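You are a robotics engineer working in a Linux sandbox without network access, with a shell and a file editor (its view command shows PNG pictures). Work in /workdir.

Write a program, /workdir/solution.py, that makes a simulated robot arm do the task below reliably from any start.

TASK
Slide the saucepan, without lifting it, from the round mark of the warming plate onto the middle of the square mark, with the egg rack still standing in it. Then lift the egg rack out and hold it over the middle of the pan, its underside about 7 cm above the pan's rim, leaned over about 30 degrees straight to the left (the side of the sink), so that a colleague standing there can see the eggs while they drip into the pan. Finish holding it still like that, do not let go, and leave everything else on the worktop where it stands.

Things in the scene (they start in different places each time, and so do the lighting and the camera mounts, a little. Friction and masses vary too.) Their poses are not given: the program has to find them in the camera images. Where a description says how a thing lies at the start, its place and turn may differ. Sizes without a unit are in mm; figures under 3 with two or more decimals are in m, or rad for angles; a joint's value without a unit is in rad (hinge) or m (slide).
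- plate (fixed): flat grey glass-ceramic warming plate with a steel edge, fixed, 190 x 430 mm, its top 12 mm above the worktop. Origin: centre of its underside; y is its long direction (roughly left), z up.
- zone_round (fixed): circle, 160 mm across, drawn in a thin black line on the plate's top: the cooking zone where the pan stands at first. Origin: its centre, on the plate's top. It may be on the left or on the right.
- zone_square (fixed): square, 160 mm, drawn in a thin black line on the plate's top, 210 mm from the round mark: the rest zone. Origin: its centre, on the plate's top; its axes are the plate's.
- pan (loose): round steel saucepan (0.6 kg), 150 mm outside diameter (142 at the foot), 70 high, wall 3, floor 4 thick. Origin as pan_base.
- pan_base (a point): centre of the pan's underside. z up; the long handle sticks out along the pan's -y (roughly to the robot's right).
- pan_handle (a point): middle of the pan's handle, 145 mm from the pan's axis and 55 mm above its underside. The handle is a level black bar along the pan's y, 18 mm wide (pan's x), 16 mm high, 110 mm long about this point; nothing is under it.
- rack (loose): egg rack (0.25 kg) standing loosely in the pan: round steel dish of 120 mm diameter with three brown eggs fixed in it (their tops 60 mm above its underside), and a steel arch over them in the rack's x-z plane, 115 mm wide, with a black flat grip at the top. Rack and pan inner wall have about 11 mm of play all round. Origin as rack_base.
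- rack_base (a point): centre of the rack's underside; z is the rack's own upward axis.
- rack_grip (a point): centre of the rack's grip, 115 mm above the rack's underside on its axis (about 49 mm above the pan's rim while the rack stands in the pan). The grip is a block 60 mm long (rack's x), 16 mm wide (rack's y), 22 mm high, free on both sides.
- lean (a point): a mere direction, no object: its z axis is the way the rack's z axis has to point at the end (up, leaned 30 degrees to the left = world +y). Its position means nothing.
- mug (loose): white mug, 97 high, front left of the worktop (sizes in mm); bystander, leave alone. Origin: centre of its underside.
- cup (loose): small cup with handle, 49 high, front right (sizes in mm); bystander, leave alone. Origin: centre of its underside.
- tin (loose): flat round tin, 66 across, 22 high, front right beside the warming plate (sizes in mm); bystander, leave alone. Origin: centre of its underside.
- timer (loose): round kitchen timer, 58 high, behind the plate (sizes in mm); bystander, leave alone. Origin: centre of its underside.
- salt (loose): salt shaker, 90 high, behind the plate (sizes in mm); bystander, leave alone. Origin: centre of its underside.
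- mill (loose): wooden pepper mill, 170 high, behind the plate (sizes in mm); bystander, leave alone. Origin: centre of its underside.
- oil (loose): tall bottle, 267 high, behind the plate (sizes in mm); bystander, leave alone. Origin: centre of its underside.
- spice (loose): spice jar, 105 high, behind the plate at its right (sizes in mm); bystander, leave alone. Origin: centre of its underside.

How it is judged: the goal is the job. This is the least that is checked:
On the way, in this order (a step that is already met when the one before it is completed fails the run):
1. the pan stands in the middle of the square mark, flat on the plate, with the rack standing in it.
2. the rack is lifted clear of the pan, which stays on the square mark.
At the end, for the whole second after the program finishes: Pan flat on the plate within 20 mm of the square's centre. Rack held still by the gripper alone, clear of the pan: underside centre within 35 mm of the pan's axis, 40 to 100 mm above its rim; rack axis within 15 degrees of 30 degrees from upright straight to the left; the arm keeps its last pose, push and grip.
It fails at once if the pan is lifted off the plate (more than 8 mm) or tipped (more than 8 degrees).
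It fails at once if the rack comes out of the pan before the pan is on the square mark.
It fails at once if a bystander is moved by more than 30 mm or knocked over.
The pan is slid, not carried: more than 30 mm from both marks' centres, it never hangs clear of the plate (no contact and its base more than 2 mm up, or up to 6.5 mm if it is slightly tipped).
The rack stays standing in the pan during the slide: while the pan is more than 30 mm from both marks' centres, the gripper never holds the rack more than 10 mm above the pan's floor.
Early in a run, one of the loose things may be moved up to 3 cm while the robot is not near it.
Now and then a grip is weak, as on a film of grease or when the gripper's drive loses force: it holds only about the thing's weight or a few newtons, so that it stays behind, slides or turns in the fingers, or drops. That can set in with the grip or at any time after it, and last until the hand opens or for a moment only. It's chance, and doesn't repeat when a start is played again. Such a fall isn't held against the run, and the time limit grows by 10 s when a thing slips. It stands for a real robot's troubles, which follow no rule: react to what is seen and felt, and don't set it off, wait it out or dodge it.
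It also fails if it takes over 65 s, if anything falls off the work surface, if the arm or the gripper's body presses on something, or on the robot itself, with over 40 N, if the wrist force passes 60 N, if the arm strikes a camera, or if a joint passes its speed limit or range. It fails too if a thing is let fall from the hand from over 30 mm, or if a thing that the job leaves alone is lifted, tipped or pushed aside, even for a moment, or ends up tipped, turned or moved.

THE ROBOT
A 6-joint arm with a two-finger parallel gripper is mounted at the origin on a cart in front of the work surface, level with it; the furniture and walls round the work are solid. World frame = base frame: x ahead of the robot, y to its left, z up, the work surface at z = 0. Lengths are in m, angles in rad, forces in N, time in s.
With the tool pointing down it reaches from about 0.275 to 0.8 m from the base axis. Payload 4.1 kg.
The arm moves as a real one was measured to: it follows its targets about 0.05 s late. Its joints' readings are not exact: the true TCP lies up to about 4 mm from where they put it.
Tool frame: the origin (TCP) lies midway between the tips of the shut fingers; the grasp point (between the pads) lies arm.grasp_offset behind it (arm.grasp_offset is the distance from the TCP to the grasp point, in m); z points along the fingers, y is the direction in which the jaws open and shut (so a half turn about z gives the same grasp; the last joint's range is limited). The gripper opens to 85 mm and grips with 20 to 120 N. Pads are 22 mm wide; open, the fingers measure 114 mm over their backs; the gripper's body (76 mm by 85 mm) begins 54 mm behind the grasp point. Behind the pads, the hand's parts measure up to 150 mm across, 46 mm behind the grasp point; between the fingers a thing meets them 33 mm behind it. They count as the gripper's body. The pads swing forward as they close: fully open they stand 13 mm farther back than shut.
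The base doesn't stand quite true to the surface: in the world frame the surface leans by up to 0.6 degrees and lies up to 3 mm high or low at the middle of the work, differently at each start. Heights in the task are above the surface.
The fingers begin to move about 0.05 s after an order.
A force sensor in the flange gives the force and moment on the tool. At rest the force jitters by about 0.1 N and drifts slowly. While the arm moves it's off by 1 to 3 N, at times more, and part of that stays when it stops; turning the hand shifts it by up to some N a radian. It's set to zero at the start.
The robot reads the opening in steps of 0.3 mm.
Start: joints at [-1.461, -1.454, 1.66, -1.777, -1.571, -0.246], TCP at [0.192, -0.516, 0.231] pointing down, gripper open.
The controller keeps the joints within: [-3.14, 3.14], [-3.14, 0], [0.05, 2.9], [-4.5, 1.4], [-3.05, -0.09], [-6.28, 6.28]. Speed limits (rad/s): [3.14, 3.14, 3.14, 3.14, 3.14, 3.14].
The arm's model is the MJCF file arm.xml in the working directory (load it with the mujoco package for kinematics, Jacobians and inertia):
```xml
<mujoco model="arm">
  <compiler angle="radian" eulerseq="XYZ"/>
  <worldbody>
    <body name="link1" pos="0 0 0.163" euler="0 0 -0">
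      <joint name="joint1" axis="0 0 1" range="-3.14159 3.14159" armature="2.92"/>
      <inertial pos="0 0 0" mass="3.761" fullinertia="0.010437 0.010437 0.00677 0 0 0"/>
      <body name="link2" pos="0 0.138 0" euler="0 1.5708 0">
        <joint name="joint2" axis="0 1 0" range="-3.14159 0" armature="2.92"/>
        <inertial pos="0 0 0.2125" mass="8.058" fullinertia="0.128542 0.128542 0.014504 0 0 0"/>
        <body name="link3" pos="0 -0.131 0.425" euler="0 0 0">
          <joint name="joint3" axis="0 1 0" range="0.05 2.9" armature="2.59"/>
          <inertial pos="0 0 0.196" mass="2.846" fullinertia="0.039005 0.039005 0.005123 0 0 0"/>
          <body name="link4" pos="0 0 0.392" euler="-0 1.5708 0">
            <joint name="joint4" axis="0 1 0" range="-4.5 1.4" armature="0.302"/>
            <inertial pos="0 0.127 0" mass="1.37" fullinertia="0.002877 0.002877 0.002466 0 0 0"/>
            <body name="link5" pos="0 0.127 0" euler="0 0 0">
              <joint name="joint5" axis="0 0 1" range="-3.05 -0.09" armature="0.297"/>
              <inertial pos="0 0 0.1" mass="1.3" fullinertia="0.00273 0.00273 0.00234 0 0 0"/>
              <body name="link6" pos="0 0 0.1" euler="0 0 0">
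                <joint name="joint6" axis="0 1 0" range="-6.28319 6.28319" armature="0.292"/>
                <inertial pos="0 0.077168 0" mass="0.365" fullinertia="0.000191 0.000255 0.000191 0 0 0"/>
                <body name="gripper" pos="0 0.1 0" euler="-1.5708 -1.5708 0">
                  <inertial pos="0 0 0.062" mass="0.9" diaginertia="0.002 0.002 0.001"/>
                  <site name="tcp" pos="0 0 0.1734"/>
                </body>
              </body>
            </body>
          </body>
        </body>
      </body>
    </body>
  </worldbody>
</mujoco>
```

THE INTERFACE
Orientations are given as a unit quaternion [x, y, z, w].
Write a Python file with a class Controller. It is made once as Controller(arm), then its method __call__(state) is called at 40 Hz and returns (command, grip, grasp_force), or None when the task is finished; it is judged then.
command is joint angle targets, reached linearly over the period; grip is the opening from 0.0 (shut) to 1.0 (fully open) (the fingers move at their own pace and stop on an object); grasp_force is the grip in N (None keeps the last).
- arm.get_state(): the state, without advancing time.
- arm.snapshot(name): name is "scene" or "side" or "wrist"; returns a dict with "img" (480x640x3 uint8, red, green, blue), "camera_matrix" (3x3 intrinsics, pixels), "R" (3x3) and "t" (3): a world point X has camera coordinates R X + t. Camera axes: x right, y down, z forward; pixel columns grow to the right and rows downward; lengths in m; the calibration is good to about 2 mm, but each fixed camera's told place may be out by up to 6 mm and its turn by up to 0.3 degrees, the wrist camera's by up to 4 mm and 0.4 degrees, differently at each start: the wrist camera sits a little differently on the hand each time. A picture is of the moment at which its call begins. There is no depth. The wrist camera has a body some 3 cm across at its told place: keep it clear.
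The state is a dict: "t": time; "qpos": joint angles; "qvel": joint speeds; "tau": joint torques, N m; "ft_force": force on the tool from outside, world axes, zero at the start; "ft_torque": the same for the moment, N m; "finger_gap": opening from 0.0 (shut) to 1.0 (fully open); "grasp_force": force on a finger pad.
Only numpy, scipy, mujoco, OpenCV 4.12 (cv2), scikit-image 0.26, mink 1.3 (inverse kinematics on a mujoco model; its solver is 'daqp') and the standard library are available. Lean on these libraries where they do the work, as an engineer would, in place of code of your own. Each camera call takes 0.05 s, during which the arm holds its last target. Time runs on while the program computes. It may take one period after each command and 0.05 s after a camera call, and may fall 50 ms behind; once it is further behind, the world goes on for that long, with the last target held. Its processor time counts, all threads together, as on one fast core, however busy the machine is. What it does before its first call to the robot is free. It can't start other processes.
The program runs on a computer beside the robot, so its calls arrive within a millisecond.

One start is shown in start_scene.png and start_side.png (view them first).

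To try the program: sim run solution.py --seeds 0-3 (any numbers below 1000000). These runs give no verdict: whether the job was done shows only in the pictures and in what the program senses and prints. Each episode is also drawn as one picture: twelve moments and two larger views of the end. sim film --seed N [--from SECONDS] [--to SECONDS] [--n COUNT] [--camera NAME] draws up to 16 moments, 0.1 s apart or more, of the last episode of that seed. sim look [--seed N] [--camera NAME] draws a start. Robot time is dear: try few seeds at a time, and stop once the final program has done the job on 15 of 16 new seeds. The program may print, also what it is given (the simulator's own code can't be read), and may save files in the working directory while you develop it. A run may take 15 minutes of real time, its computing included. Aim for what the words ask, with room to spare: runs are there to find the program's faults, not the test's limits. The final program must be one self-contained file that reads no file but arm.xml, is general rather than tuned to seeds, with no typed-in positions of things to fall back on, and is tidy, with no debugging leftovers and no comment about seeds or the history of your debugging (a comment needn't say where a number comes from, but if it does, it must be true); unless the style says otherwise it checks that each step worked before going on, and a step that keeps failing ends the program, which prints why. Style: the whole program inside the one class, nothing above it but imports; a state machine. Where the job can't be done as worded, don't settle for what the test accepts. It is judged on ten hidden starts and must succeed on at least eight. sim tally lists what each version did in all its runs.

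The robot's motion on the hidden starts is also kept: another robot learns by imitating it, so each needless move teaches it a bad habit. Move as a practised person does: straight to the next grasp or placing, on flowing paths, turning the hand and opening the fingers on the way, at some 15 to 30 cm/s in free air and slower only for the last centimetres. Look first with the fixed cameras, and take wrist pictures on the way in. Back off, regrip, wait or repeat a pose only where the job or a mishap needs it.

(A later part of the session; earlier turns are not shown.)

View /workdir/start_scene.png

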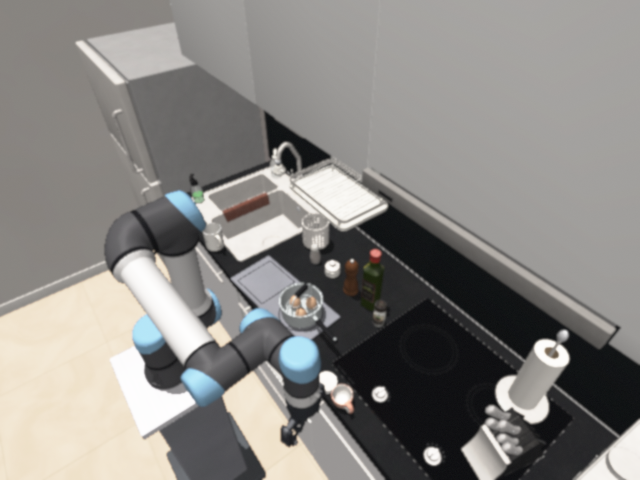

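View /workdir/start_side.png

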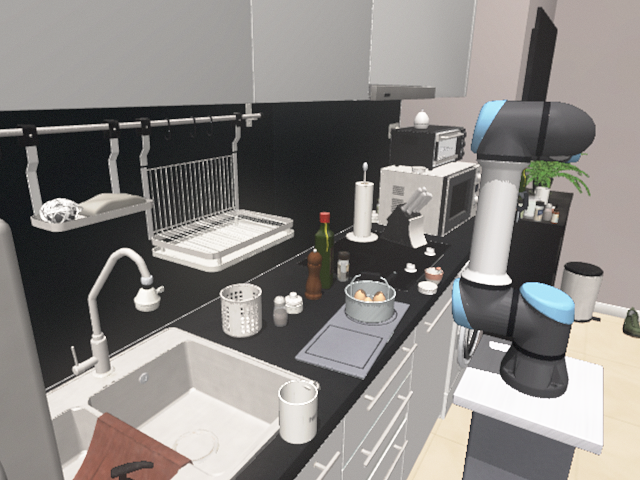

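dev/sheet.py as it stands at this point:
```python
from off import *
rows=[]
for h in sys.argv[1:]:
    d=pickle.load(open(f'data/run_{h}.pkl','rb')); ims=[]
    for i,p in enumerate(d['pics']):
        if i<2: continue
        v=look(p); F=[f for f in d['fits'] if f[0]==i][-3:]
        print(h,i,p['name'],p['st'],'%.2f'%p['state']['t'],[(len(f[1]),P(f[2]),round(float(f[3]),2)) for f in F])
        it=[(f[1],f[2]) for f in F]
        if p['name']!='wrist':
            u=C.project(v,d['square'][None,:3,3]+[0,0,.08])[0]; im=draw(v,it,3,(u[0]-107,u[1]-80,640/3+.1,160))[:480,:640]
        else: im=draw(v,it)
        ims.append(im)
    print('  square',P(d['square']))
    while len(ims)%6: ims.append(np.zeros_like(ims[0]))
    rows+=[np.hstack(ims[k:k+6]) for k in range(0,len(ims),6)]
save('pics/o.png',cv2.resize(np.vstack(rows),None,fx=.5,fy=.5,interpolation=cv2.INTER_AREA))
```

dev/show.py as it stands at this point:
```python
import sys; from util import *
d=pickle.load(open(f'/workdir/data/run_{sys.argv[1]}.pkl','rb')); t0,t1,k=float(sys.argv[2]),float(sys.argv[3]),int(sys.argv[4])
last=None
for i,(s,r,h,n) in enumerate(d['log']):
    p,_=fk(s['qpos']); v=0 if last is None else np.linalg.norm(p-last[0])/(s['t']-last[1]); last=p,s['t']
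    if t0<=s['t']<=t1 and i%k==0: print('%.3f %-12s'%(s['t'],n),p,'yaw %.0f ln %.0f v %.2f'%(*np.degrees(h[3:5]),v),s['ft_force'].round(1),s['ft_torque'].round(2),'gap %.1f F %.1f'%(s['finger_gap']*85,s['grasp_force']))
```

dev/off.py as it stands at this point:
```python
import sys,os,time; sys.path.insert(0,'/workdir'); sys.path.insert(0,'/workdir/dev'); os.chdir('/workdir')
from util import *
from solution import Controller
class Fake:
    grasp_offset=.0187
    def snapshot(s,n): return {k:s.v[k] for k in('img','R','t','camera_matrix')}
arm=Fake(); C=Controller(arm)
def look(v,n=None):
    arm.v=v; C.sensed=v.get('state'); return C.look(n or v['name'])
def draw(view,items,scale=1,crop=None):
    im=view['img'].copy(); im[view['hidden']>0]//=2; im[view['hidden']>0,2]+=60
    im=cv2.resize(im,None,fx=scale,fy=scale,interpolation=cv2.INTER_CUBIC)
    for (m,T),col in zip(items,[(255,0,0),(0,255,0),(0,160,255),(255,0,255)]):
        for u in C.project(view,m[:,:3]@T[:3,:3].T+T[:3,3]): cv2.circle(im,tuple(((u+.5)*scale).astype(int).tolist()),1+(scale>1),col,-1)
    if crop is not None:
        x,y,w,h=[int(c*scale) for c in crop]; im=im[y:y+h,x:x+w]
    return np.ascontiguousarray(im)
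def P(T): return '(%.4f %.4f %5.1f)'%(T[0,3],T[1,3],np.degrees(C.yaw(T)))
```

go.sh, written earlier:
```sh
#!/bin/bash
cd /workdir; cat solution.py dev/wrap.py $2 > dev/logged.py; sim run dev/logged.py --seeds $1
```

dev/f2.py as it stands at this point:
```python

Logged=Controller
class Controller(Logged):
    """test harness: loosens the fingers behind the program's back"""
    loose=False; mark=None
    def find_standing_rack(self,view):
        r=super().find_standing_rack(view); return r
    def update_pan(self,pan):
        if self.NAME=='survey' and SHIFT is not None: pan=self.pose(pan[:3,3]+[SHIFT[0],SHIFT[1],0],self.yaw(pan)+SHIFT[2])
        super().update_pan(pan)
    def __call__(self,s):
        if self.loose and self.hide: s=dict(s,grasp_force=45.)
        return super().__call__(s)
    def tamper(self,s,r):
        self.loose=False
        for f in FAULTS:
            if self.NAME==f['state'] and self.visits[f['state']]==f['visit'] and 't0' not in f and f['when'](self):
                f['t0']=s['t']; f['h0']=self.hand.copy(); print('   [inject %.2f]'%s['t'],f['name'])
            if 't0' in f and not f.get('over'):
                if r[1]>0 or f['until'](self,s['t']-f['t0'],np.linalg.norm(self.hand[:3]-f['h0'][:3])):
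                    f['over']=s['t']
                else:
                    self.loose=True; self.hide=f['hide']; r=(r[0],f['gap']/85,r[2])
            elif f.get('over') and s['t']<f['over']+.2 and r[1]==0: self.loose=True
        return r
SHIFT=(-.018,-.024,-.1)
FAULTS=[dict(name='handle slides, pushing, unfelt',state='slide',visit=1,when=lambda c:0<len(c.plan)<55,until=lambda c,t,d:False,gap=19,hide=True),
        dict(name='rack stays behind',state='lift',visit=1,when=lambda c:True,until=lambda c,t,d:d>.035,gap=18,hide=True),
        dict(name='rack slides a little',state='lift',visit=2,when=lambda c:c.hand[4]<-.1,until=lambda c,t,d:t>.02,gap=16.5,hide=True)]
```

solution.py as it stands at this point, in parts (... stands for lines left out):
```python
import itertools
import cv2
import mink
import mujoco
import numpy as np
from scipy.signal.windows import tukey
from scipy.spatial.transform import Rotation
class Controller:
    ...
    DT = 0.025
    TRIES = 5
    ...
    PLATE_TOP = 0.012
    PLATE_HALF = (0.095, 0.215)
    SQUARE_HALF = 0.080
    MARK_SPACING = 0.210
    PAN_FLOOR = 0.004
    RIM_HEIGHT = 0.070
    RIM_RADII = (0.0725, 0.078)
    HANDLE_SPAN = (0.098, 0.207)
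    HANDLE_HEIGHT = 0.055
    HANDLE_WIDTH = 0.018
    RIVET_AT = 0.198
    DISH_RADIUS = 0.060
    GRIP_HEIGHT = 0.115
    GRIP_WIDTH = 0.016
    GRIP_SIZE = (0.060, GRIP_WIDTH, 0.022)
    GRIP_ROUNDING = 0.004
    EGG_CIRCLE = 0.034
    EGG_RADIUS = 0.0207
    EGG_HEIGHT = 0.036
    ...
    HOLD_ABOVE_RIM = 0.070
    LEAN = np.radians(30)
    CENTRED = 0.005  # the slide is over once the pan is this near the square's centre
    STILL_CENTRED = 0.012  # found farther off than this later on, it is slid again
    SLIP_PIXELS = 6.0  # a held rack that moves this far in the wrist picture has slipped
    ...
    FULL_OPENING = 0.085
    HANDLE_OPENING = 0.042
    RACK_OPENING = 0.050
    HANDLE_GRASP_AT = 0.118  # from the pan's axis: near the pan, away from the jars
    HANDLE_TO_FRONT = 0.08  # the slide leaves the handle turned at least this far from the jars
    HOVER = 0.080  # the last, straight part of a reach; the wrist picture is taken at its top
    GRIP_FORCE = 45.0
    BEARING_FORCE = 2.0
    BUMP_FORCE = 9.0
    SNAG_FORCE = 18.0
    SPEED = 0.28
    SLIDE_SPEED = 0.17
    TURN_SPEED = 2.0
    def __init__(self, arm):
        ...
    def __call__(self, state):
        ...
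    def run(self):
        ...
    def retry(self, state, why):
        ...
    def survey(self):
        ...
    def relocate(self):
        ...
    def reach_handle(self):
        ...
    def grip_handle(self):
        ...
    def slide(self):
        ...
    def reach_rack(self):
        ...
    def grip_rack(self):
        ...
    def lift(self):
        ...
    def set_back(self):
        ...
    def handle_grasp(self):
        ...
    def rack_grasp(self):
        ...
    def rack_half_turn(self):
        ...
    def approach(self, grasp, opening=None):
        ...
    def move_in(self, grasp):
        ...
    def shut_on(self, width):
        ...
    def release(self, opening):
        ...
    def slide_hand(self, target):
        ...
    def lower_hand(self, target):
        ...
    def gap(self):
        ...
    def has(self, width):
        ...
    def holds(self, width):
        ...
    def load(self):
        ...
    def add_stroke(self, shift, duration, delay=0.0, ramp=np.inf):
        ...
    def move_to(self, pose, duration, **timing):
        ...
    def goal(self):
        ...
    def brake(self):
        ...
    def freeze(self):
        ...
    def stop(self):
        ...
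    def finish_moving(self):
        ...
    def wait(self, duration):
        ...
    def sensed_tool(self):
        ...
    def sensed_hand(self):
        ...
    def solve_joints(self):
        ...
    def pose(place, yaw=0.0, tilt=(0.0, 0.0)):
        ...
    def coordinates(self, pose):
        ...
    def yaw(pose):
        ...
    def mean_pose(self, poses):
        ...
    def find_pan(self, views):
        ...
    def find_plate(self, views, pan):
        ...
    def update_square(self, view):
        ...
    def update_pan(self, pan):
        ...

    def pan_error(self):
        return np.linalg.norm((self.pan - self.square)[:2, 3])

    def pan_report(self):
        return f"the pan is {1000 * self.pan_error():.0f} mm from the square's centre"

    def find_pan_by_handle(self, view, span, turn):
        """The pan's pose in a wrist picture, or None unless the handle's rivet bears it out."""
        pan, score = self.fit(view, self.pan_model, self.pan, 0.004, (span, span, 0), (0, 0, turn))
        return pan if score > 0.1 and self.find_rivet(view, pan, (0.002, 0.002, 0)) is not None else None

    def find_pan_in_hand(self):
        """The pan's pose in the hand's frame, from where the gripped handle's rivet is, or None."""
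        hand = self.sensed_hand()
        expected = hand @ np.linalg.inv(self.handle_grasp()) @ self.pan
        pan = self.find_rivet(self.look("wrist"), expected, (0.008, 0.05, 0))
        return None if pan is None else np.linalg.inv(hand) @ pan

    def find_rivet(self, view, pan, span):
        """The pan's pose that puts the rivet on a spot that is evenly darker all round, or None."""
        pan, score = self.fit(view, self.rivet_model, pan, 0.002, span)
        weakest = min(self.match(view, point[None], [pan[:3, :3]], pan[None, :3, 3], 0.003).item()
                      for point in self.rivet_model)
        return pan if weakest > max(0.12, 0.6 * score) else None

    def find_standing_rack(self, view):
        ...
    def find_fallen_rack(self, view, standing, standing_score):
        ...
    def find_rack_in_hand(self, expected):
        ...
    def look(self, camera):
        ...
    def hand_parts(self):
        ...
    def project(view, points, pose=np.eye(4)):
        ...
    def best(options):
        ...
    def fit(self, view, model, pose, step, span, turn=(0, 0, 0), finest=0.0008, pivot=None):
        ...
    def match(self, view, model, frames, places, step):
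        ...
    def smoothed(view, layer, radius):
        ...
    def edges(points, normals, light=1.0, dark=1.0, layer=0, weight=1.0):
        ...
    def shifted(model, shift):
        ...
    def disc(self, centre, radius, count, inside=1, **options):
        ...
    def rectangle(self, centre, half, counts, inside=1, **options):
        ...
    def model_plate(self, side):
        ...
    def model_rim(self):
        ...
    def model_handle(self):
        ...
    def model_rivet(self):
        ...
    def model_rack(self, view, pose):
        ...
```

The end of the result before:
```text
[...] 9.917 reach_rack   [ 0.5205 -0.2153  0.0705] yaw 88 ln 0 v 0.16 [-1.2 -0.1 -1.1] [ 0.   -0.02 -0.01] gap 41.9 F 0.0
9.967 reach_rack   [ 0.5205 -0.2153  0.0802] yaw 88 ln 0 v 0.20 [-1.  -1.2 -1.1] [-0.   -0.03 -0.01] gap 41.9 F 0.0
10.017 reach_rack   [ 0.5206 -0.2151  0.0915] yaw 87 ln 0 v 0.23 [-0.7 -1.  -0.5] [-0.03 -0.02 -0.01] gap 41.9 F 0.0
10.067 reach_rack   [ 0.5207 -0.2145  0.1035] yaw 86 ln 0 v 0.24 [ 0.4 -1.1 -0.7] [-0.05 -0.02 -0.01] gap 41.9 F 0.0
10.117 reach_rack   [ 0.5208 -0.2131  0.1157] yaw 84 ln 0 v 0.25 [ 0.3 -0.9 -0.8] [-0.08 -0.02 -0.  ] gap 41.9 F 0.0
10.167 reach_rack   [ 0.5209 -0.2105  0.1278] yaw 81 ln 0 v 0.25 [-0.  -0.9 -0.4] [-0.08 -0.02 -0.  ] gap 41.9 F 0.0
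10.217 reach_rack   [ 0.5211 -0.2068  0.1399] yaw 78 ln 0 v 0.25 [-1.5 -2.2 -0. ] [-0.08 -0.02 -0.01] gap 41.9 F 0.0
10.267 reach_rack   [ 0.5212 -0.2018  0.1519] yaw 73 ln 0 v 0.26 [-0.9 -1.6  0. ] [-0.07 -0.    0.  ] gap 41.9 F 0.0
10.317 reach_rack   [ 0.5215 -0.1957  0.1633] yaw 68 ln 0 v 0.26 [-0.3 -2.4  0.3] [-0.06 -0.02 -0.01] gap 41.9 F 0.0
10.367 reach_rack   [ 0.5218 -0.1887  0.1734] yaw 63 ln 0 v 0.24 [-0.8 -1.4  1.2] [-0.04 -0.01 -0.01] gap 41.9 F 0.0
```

```bash
cd /workdir; python - <<'E'
s=open('solution.py').read()
def between(a,b,new):
    global s
    i=s.index(a); j=s.index(b,i); s=s[:i]+new+s[j:]
s=s.replace("weakest > max(0.12, 0.6 * score)","weakest > max(0.1, 0.3 * score)")
between("    def find_pan_by_handle","    def find_pan_in_hand",'''    def find_pan_by_handle(self, view, span, turn):
        """The pan's pose in a wrist picture, or None unless the last estimate or the rivet bears it out."""
        pan, score = self.fit(view, self.pan_model, self.pan, 0.004, (span, span, 0), (0, 0, turn))
        change = np.linalg.inv(self.pan) @ pan
        if score > 0.08 and np.linalg.norm(change[:3, 3]) < 0.015 and abs(self.yaw(change)) < 0.07:
            return pan
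        return pan if score > 0.1 and self.find_rivet(view, pan, (0.002, 0.002, 0)) is not None else None

''')
open('solution.py','w').write(s)
E
cat dev/fault_base.py > dev/f3.py; cat >> dev/f3.py <<'E'
SHIFT=(0,0,.45)
def aside(c):
    if c.hand[4]<-.3 and not hasattr(c,'pushed'): c.pushed=1; c.add_stroke([0,-.022,0,0,0,0],.4)
    return c.hand[4]<-.515
FAULTS=[dict(name='handle weak, felt',state='slide',visit=1,when=lambda c:0<len(c.plan)<45,until=lambda c,t,d:False,gap=19,hide=False),
        dict(name='rack slides a little',state='lift',visit=1,when=lambda c:c.hand[4]<-.1,until=lambda c,t,d:t>.04,gap=17.5,hide=True),
        dict(name='rack drops on the rim',state='lift',visit=2,when=aside,until=lambda c,t,d:t>.15,gap=19,hide=False)]
E
dev/go.sh 6 dev/f3.py
```

```text
seed 6: ran (23.92 s, 0.88 s of it while the program computed)
  peaks (forces smoothed over 0.04 s; joint_speed as a share of its limit): {'wrist_N': 4.76, 'joint_speed': 0.7}
  printed:
       [inject 5.37] handle weak, felt
    6.3 s: the handle slipped; the pan is 134 mm from the square's centre
       [inject 11.69] rack slides a little
    12.0 s: the rack slipped
       [inject 16.52] rack drops on the rim
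    16.7 s: the rack slipped
    3ded19 {'survey': 1, 'reach_handle': 1, 'grip_handle': 2, 'slide': 2, 'reach_rack': 2, 'grip_rack': 3, 'lift': 3, 'set_back': 2} end state lift
seed 6 drawn, picture: /workdir/pics/film_17_6.png
1 run
```

```bash
cd /workdir; export OMP_NUM_THREADS=1; python dev/sheet.py 3ded19; python dev/show.py 3ded19 11.6 15.2 4;  sim film --seed 6 --from 16.3 --to 22.3 --camera side
```

View /workdir/pics/o.png

```text
3ded19 2 wrist reach_handle 2.74 [(117, '(0.5136 0.0547  -4.4)', 0.19), (12, '(0.5141 0.0542  -4.4)', 0.79), (104, '(0.5013 -0.1553  -5.0)', 0.18)]
3ded19 3 wrist slide 4.64 [(12, '(0.5078 0.0561  -4.4)', 0.81)]
3ded19 4 wrist slide 5.64 [(12, '(0.5097 -0.0220  -6.7)', 0.8)]
3ded19 5 wrist slide 6.62 [(12, '(0.5064 -0.0226  -6.7)', 0.81)]
3ded19 6 wrist slide 8.04 [(12, '(0.5019 -0.1553  -9.6)', 0.81)]
3ded19 7 wrist reach_rack 9.72 [(82, '(0.5172 -0.1535 -10.9)', 0.67), (82, '(0.5170 -0.1550  -9.6)', 0.57), (104, '(0.5024 -0.1599  -5.0)', 0.29)]
3ded19 8 wrist grip_rack 10.72 [(53, '(0.5118 -0.1534  -9.7)', 0.5)]
3ded19 9 wrist lift 11.97 [(53, '(0.5063 -0.1566  -9.8)', 0.53)]
3ded19 10 wrist set_back 12.04 [(53, '(0.5064 -0.1566  -9.8)', 0.53)]
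3ded19 11 wrist set_back 13.24 [(53, '(0.5057 -0.1556  -9.6)', 0.53)]
3ded19 12 wrist grip_rack 14.92 [(53, '(0.5055 -0.1557  -9.6)', 0.51)]
3ded19 13 wrist set_back 16.72 [(53, '(0.5367 -0.1749  -2.7)', 0.13)]
3ded19 14 wrist reach_rack 18.17 [(82, '(0.4991 -0.1557 -38.1)', 0.67), (82, '(0.4991 -0.1551 -38.1)', 0.67), (104, '(0.5017 -0.1591  -5.0)', 0.28)]
3ded19 15 wrist grip_rack 20.65 [(53, '(0.4998 -0.1522 -38.4)', 0.51)]
3ded19 16 wrist lift 22.45 [(53, '(0.5091 -0.1512 -35.4)', 0.5)]
3ded19 17 wrist end 22.52 []
3ded19 18 side end 22.52 []
  square (0.5017 -0.1591  -5.0)
11.692 lift         [ 0.5114 -0.1506  0.2233] yaw -10 ln -7 v 0.16 [ 1.6 -6.2 -2. ] [-0.06 -0.01 -0.13] gap 15.3 F 47.8
11.792 lift         [ 0.5114 -0.1442  0.2354] yaw -10 ln -11 v 0.12 [ 1.  -4.3  1.3] [ 0.3  -0.09 -0.15] gap 17.5 F 45.0
11.892 lift         [ 0.5113 -0.1378  0.2403] yaw -10 ln -13 v 0.06 [ 0.3 -3.8 -1.5] [ 0.49 -0.1  -0.12] gap 14.8 F 45.0
12.042 set_back     [ 0.5113 -0.1362  0.2405] yaw -10 ln -12 v 0.00 [ 0.2 -5.  -2.2] [ 0.39 -0.04 -0.14] gap 14.8 F 47.4
12.192 set_back     [ 0.5112 -0.1367  0.2405] yaw -10 ln -12 v 0.01 [ 0.3 -4.4 -2.6] [ 0.48 -0.03 -0.15] gap 14.8 F 47.4
12.292 set_back     [ 0.5113 -0.139   0.241 ] yaw -10 ln -9 v 0.04 [ 0.4 -4.4 -2.2] [ 0.49 -0.04 -0.14] gap 14.8 F 47.4
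12.392 set_back     [ 0.5115 -0.1451  0.241 ] yaw -10 ln -5 v 0.07 [ 0.2 -4.1 -1.6] [ 0.24 -0.06 -0.14] gap 14.8 F 47.4
12.492 set_back     [ 0.5117 -0.1528  0.2376] yaw -10 ln -1 v 0.09 [ 1.1 -5.3 -1.4] [-0.08 -0.08 -0.14] gap 14.8 F 47.4
12.592 set_back     [ 0.5117 -0.1581  0.2285] yaw -10 ln -0 v 0.12 [ 1.1 -6.9 -1.7] [-0.27 -0.07 -0.14] gap 14.8 F 47.4
12.692 set_back     [ 0.5117 -0.1595  0.2151] yaw -10 ln 0 v 0.15 [-0.7 -5.3 -2.4] [-0.2  -0.04 -0.14] gap 14.8 F 47.4
12.792 set_back     [ 0.5117 -0.1592  0.1996] yaw -10 ln 0 v 0.16 [-0.6 -5.  -2.5] [-0.14 -0.04 -0.14] gap 14.8 F 47.4
12.892 set_back     [ 0.5116 -0.159   0.1851] yaw -10 ln 0 v 0.13 [ 0.1 -4.7 -3. ] [-0.14 -0.06 -0.14] gap 14.8 F 47.4
12.992 set_back     [ 0.5115 -0.1589  0.1743] yaw -10 ln 0 v 0.09 [ 0.1 -4.9 -3.6] [-0.15 -0.06 -0.13] gap 14.8 F 47.4
13.092 set_back     [ 0.5115 -0.1589  0.1684] yaw -10 ln 0 v 0.04 [ 0.6 -5.1 -3.4] [-0.17 -0.06 -0.15] gap 14.8 F 47.4
13.192 set_back     [ 0.5116 -0.1589  0.1666] yaw -10 ln 0 v 0.01 [ 0.4 -4.7 -3.2] [-0.16 -0.05 -0.15] gap 14.8 F 47.4
13.342 set_back     [ 0.5116 -0.159   0.1666] yaw -10 ln 0 v 0.00 [ 1.  -4.9 -2.7] [-0.14 -0.06 -0.15] gap 14.8 F 47.4
13.442 set_back     [ 0.5116 -0.159   0.1656] yaw -10 ln 0 v 0.02 [ 0.4 -4.8 -2.3] [-0.14 -0.06 -0.14] gap 14.8 F 47.4
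13.542 set_back     [ 0.5113 -0.159   0.1611] yaw -10 ln 0 v 0.06 [ 0.2 -4.8 -2. ] [-0.15 -0.05 -0.15] gap 14.8 F 47.4
13.642 set_back     [ 0.5111 -0.1589  0.1534] yaw -10 ln 0 v 0.08 [ 0.9 -4.9 -2.6] [-0.15 -0.04 -0.15] gap 14.8 F 47.4
13.742 set_back     [ 0.5109 -0.1588  0.1454] yaw -10 ln 0 v 0.07 [ 0.9 -4.9 -3.2] [-0.14 -0.03 -0.14] gap 14.8 F 47.4
13.842 set_back     [ 0.5109 -0.1588  0.1404] yaw -10 ln 0 v 0.03 [ 0.6 -5.  -2.8] [-0.15 -0.04 -0.14] gap 14.8 F 47.4
13.942 set_back     [ 0.5109 -0.1588  0.1391] yaw -10 ln 0 v 0.00 [ 0.2 -5.  -3. ] [-0.16 -0.03 -0.16] gap 14.8 F 47.4
14.042 set_back     [ 0.511  -0.1589  0.1392] yaw -10 ln 0 v 0.00 [ 0.6 -5.2 -0.1] [-0.14 -0.03 -0.15] gap 17.2 F 0.0
14.142 set_back     [ 0.5111 -0.159   0.1394] yaw -10 ln 0 v 0.00 [ 0.5 -5.   0.1] [-0.13 -0.02 -0.14] gap 31.8 F 0.0
14.242 set_back     [ 0.5113 -0.1589  0.1384] yaw -10 ln 0 v 0.02 [ 0.5 -5.   1.1] [-0.13 -0.02 -0.14] gap 46.5 F 0.0
14.342 set_back     [ 0.5114 -0.1587  0.1326] yaw -10 ln 0 v 0.08 [ 0.7 -4.6  1.2] [-0.14 -0.03 -0.13] gap 50.1 F 0.0
14.442 set_back     [ 0.5113 -0.1581  0.1227] yaw -10 ln 0 v 0.10 [ 0.1 -4.1 -0.4] [-0.14 -0.02 -0.13] gap 50.1 F 0.0
14.542 set_back     [ 0.5112 -0.1575  0.1148] yaw -10 ln 0 v 0.06 [ 0.5 -4.8 -0.5] [-0.13 -0.03 -0.14] gap 50.1 F 0.0
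14.642 grip_rack    [ 0.5112 -0.1574  0.1123] yaw -10 ln -0 v 0.01 [ 0.4 -4.8 -0. ] [-0.13 -0.03 -0.14] gap 50.1 F 0.0
14.742 grip_rack    [ 0.5113 -0.1575  0.1124] yaw -10 ln -0 v 0.00 [ 0.2 -4.9  0.6] [-0.13 -0.04 -0.14] gap 40.5 F 0.0
14.842 grip_rack    [ 0.5113 -0.1575  0.1124] yaw -10 ln -0 v 0.00 [ 0.4 -4.9  0.3] [-0.13 -0.04 -0.14] gap 25.7 F 0.0
14.992 lift         [ 0.5114 -0.1575  0.1125] yaw -10 ln -0 v 0.00 [ 0.4 -4.7  1. ] [-0.2  -0.   -0.14] gap 15.3 F 48.5
15.092 lift         [ 0.5112 -0.1574  0.1127] yaw -10 ln -0 v 0.01 [ 0.7 -5.  -2.2] [-0.17 -0.09 -0.13] gap 15.3 F 48.0
15.192 lift         [ 0.5111 -0.1573  0.1149] yaw -10 ln -0 v 0.03 [ 0.8 -4.8 -3.6] [-0.13 -0.05 -0.14] gap 15.3 F 48.0
picture: /workdir/pics/part_0_6.png
```

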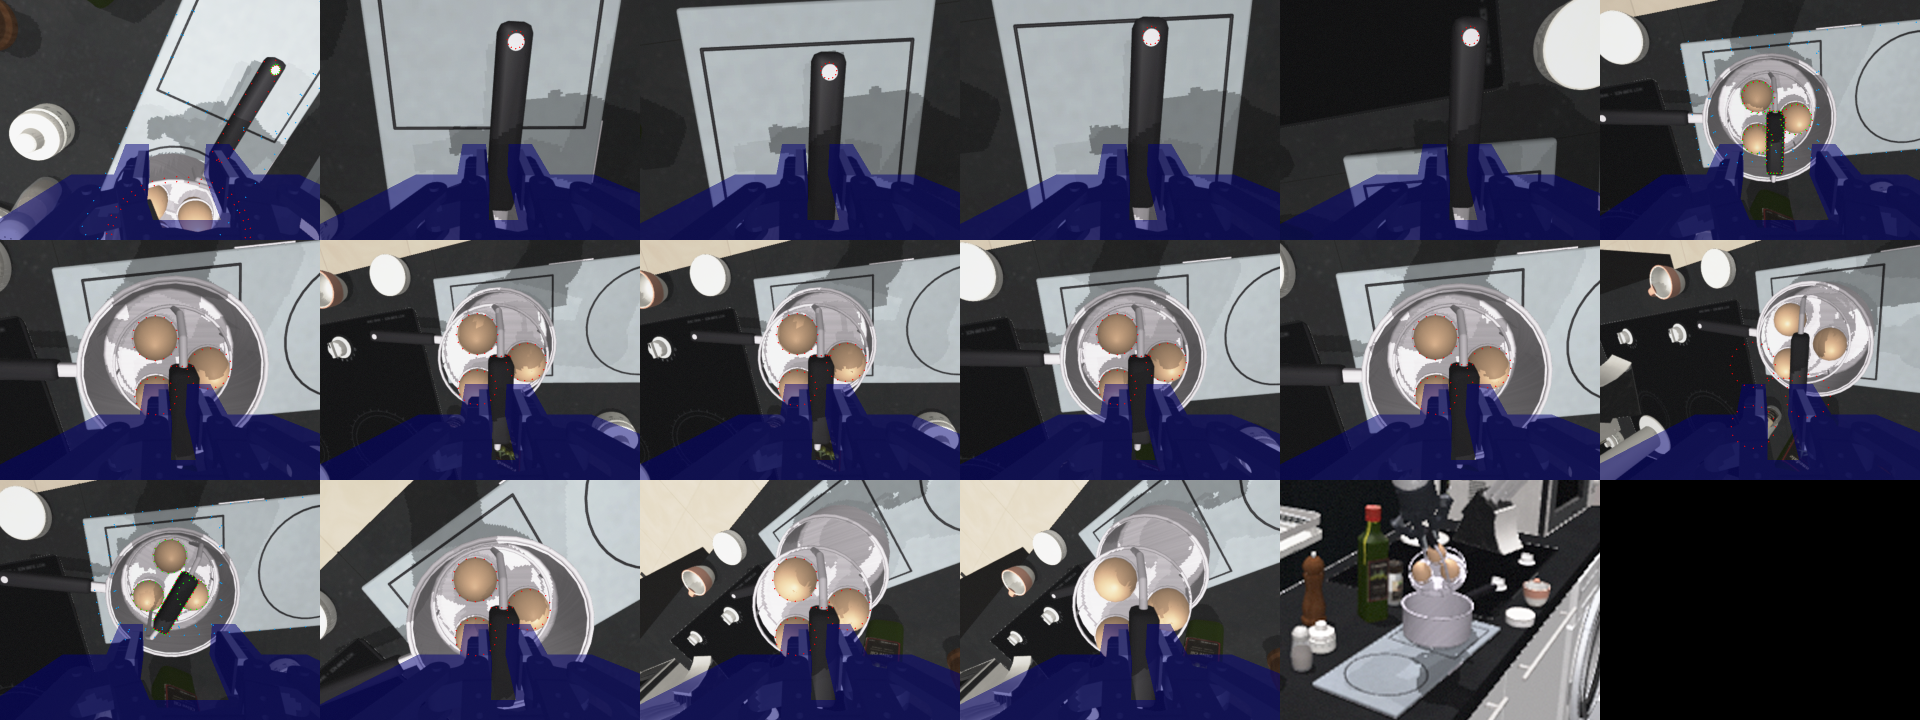

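View /workdir/pics/part_0_6.png

```bash
cd /workdir; export OMP_NUM_THREADS=1; cat > dev/err.py <<'E'
from off import *
from scipy.spatial.transform import Rotation as Rot
# independent end check: pan vs square in the last reach_rack picture, rack vs pan in the final side picture
for h in sys.argv[1:]:
    d=pickle.load(open(f'data/run_{h}.pkl','rb')); p=d['pics']
    e=(d['pan']-d['square'])[:2,3]
    v0=look(p[1]); sq,_=C.fit(v0,d['plate'],d['square'],.004,(.028,.028,0),(0,0,.02))
    v=look(p[-1]); pan,s=C.fit(v,C.rim_model,sq,.002,(.02,.02,0)); es=(pan-sq)[:2,3]
    w=look(p[-2]); H=C.sensed_hand(); D,_=C.find_rack_in_hand(np.eye(4)); R=H@D
    lean=np.degrees(np.arccos(R[:3,2]@[0,.5,.866]))
    L=d['log']; sl=[l for l in L if l[3]=='slide']; z=[l[2][2] for l in sl]
    print(h,'pan off mm: wrist %4.1f side %4.1f (%.2f)'%(1e3*np.linalg.norm(e),1e3*np.linalg.norm(es),s),'| rack off axis %4.1f, above rim %4.1f, lean err %.1f deg'%(1e3*np.linalg.norm((R-d['pan'])[:2,3]),1e3*(R[2,3]-.082),lean),'| slide dz %.1f..%.1f'%(1e3*(min(z)-z[0]),1e3*(max(z)-z[0])),'T %.1f'%L[-1][0]['t'])
E
python dev/err.py $(ls data/run_* | cut -c10-15)
```

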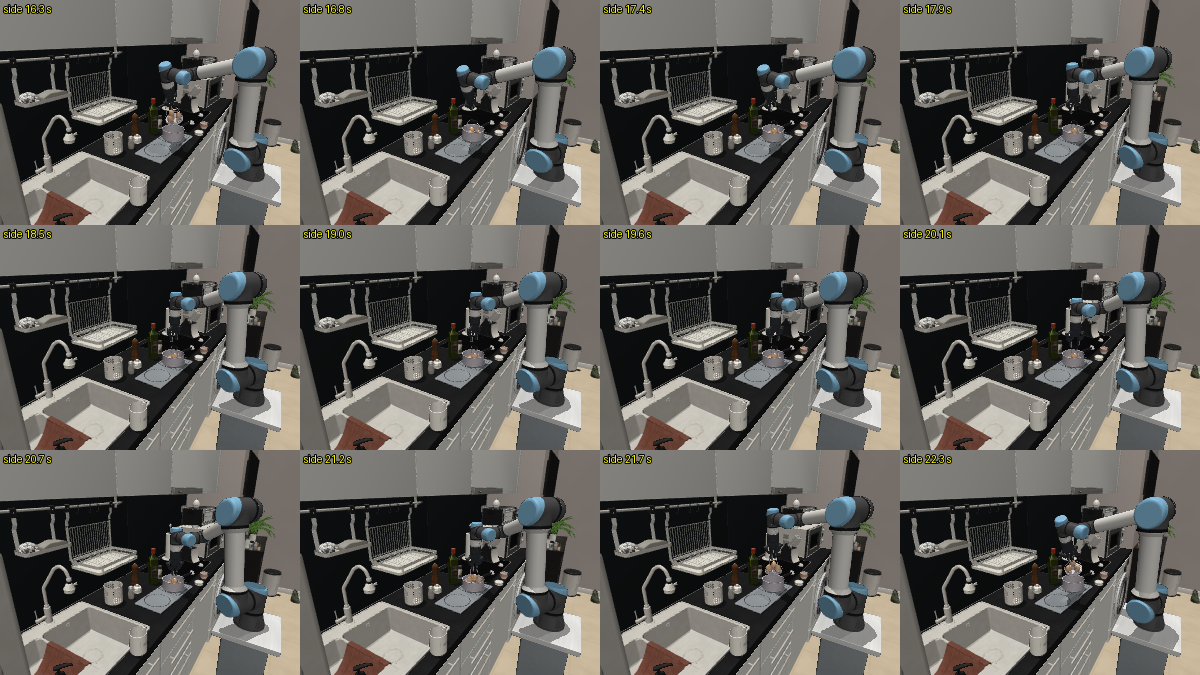

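```text
2e901c pan off mm: wrist  3.7 side  5.4 (0.31) | rack off axis  2.6, above rim 66.6, lean err 2.3 deg | slide dz -1.5..0.0 T 9.9
3b702e pan off mm: wrist  5.0 side  4.7 (0.30) | rack off axis  4.9, above rim 71.5, lean err 1.9 deg | slide dz -0.2..1.1 T 10.1
3ded19 pan off mm: wrist 10.2 side  8.5 (0.30) | rack off axis  6.3, above rim 73.6, lean err 2.3 deg | slide dz -0.0..0.1 T 22.5
9413b1 pan off mm: wrist  4.8 side  9.5 (0.36) | rack off axis  4.2, above rim 69.4, lean err 2.7 deg | slide dz -0.3..1.0 T 19.1
97d729 pan off mm: wrist 10.4 side  9.1 (0.11) | rack off axis  5.1, above rim 72.2, lean err 2.7 deg | slide dz -0.2..0.7 T 10.2
9bbd68 pan off mm: wrist  8.7 side  4.9 (0.26) | rack off axis  6.7, above rim 73.2, lean err 2.3 deg | slide dz -0.1..0.2 T 10.7
a5c546 pan off mm: wrist  5.4 side  7.6 (0.31) | rack off axis  2.2, above rim 68.7, lean err 1.4 deg | slide dz -0.5..0.0 T 17.1
d362bb pan off mm: wrist  4.3 side  4.3 (0.22) | rack off axis  3.4, above rim 68.5, lean err 2.8 deg | slide dz -0.7..0.0 T 16.5
e9dd5e pan off mm: wrist  0.9 side  2.7 (0.19) | rack off axis  2.4, above rim 66.4, lean err 2.3 deg | slide dz -1.3..0.0 T 10.1
f5fde6 pan off mm: wrist  2.9 side  6.1 (0.28) | rack off axis  2.5, above rim 65.9, lean err 2.3 deg | slide dz -0.3..0.1 T 19.6
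```

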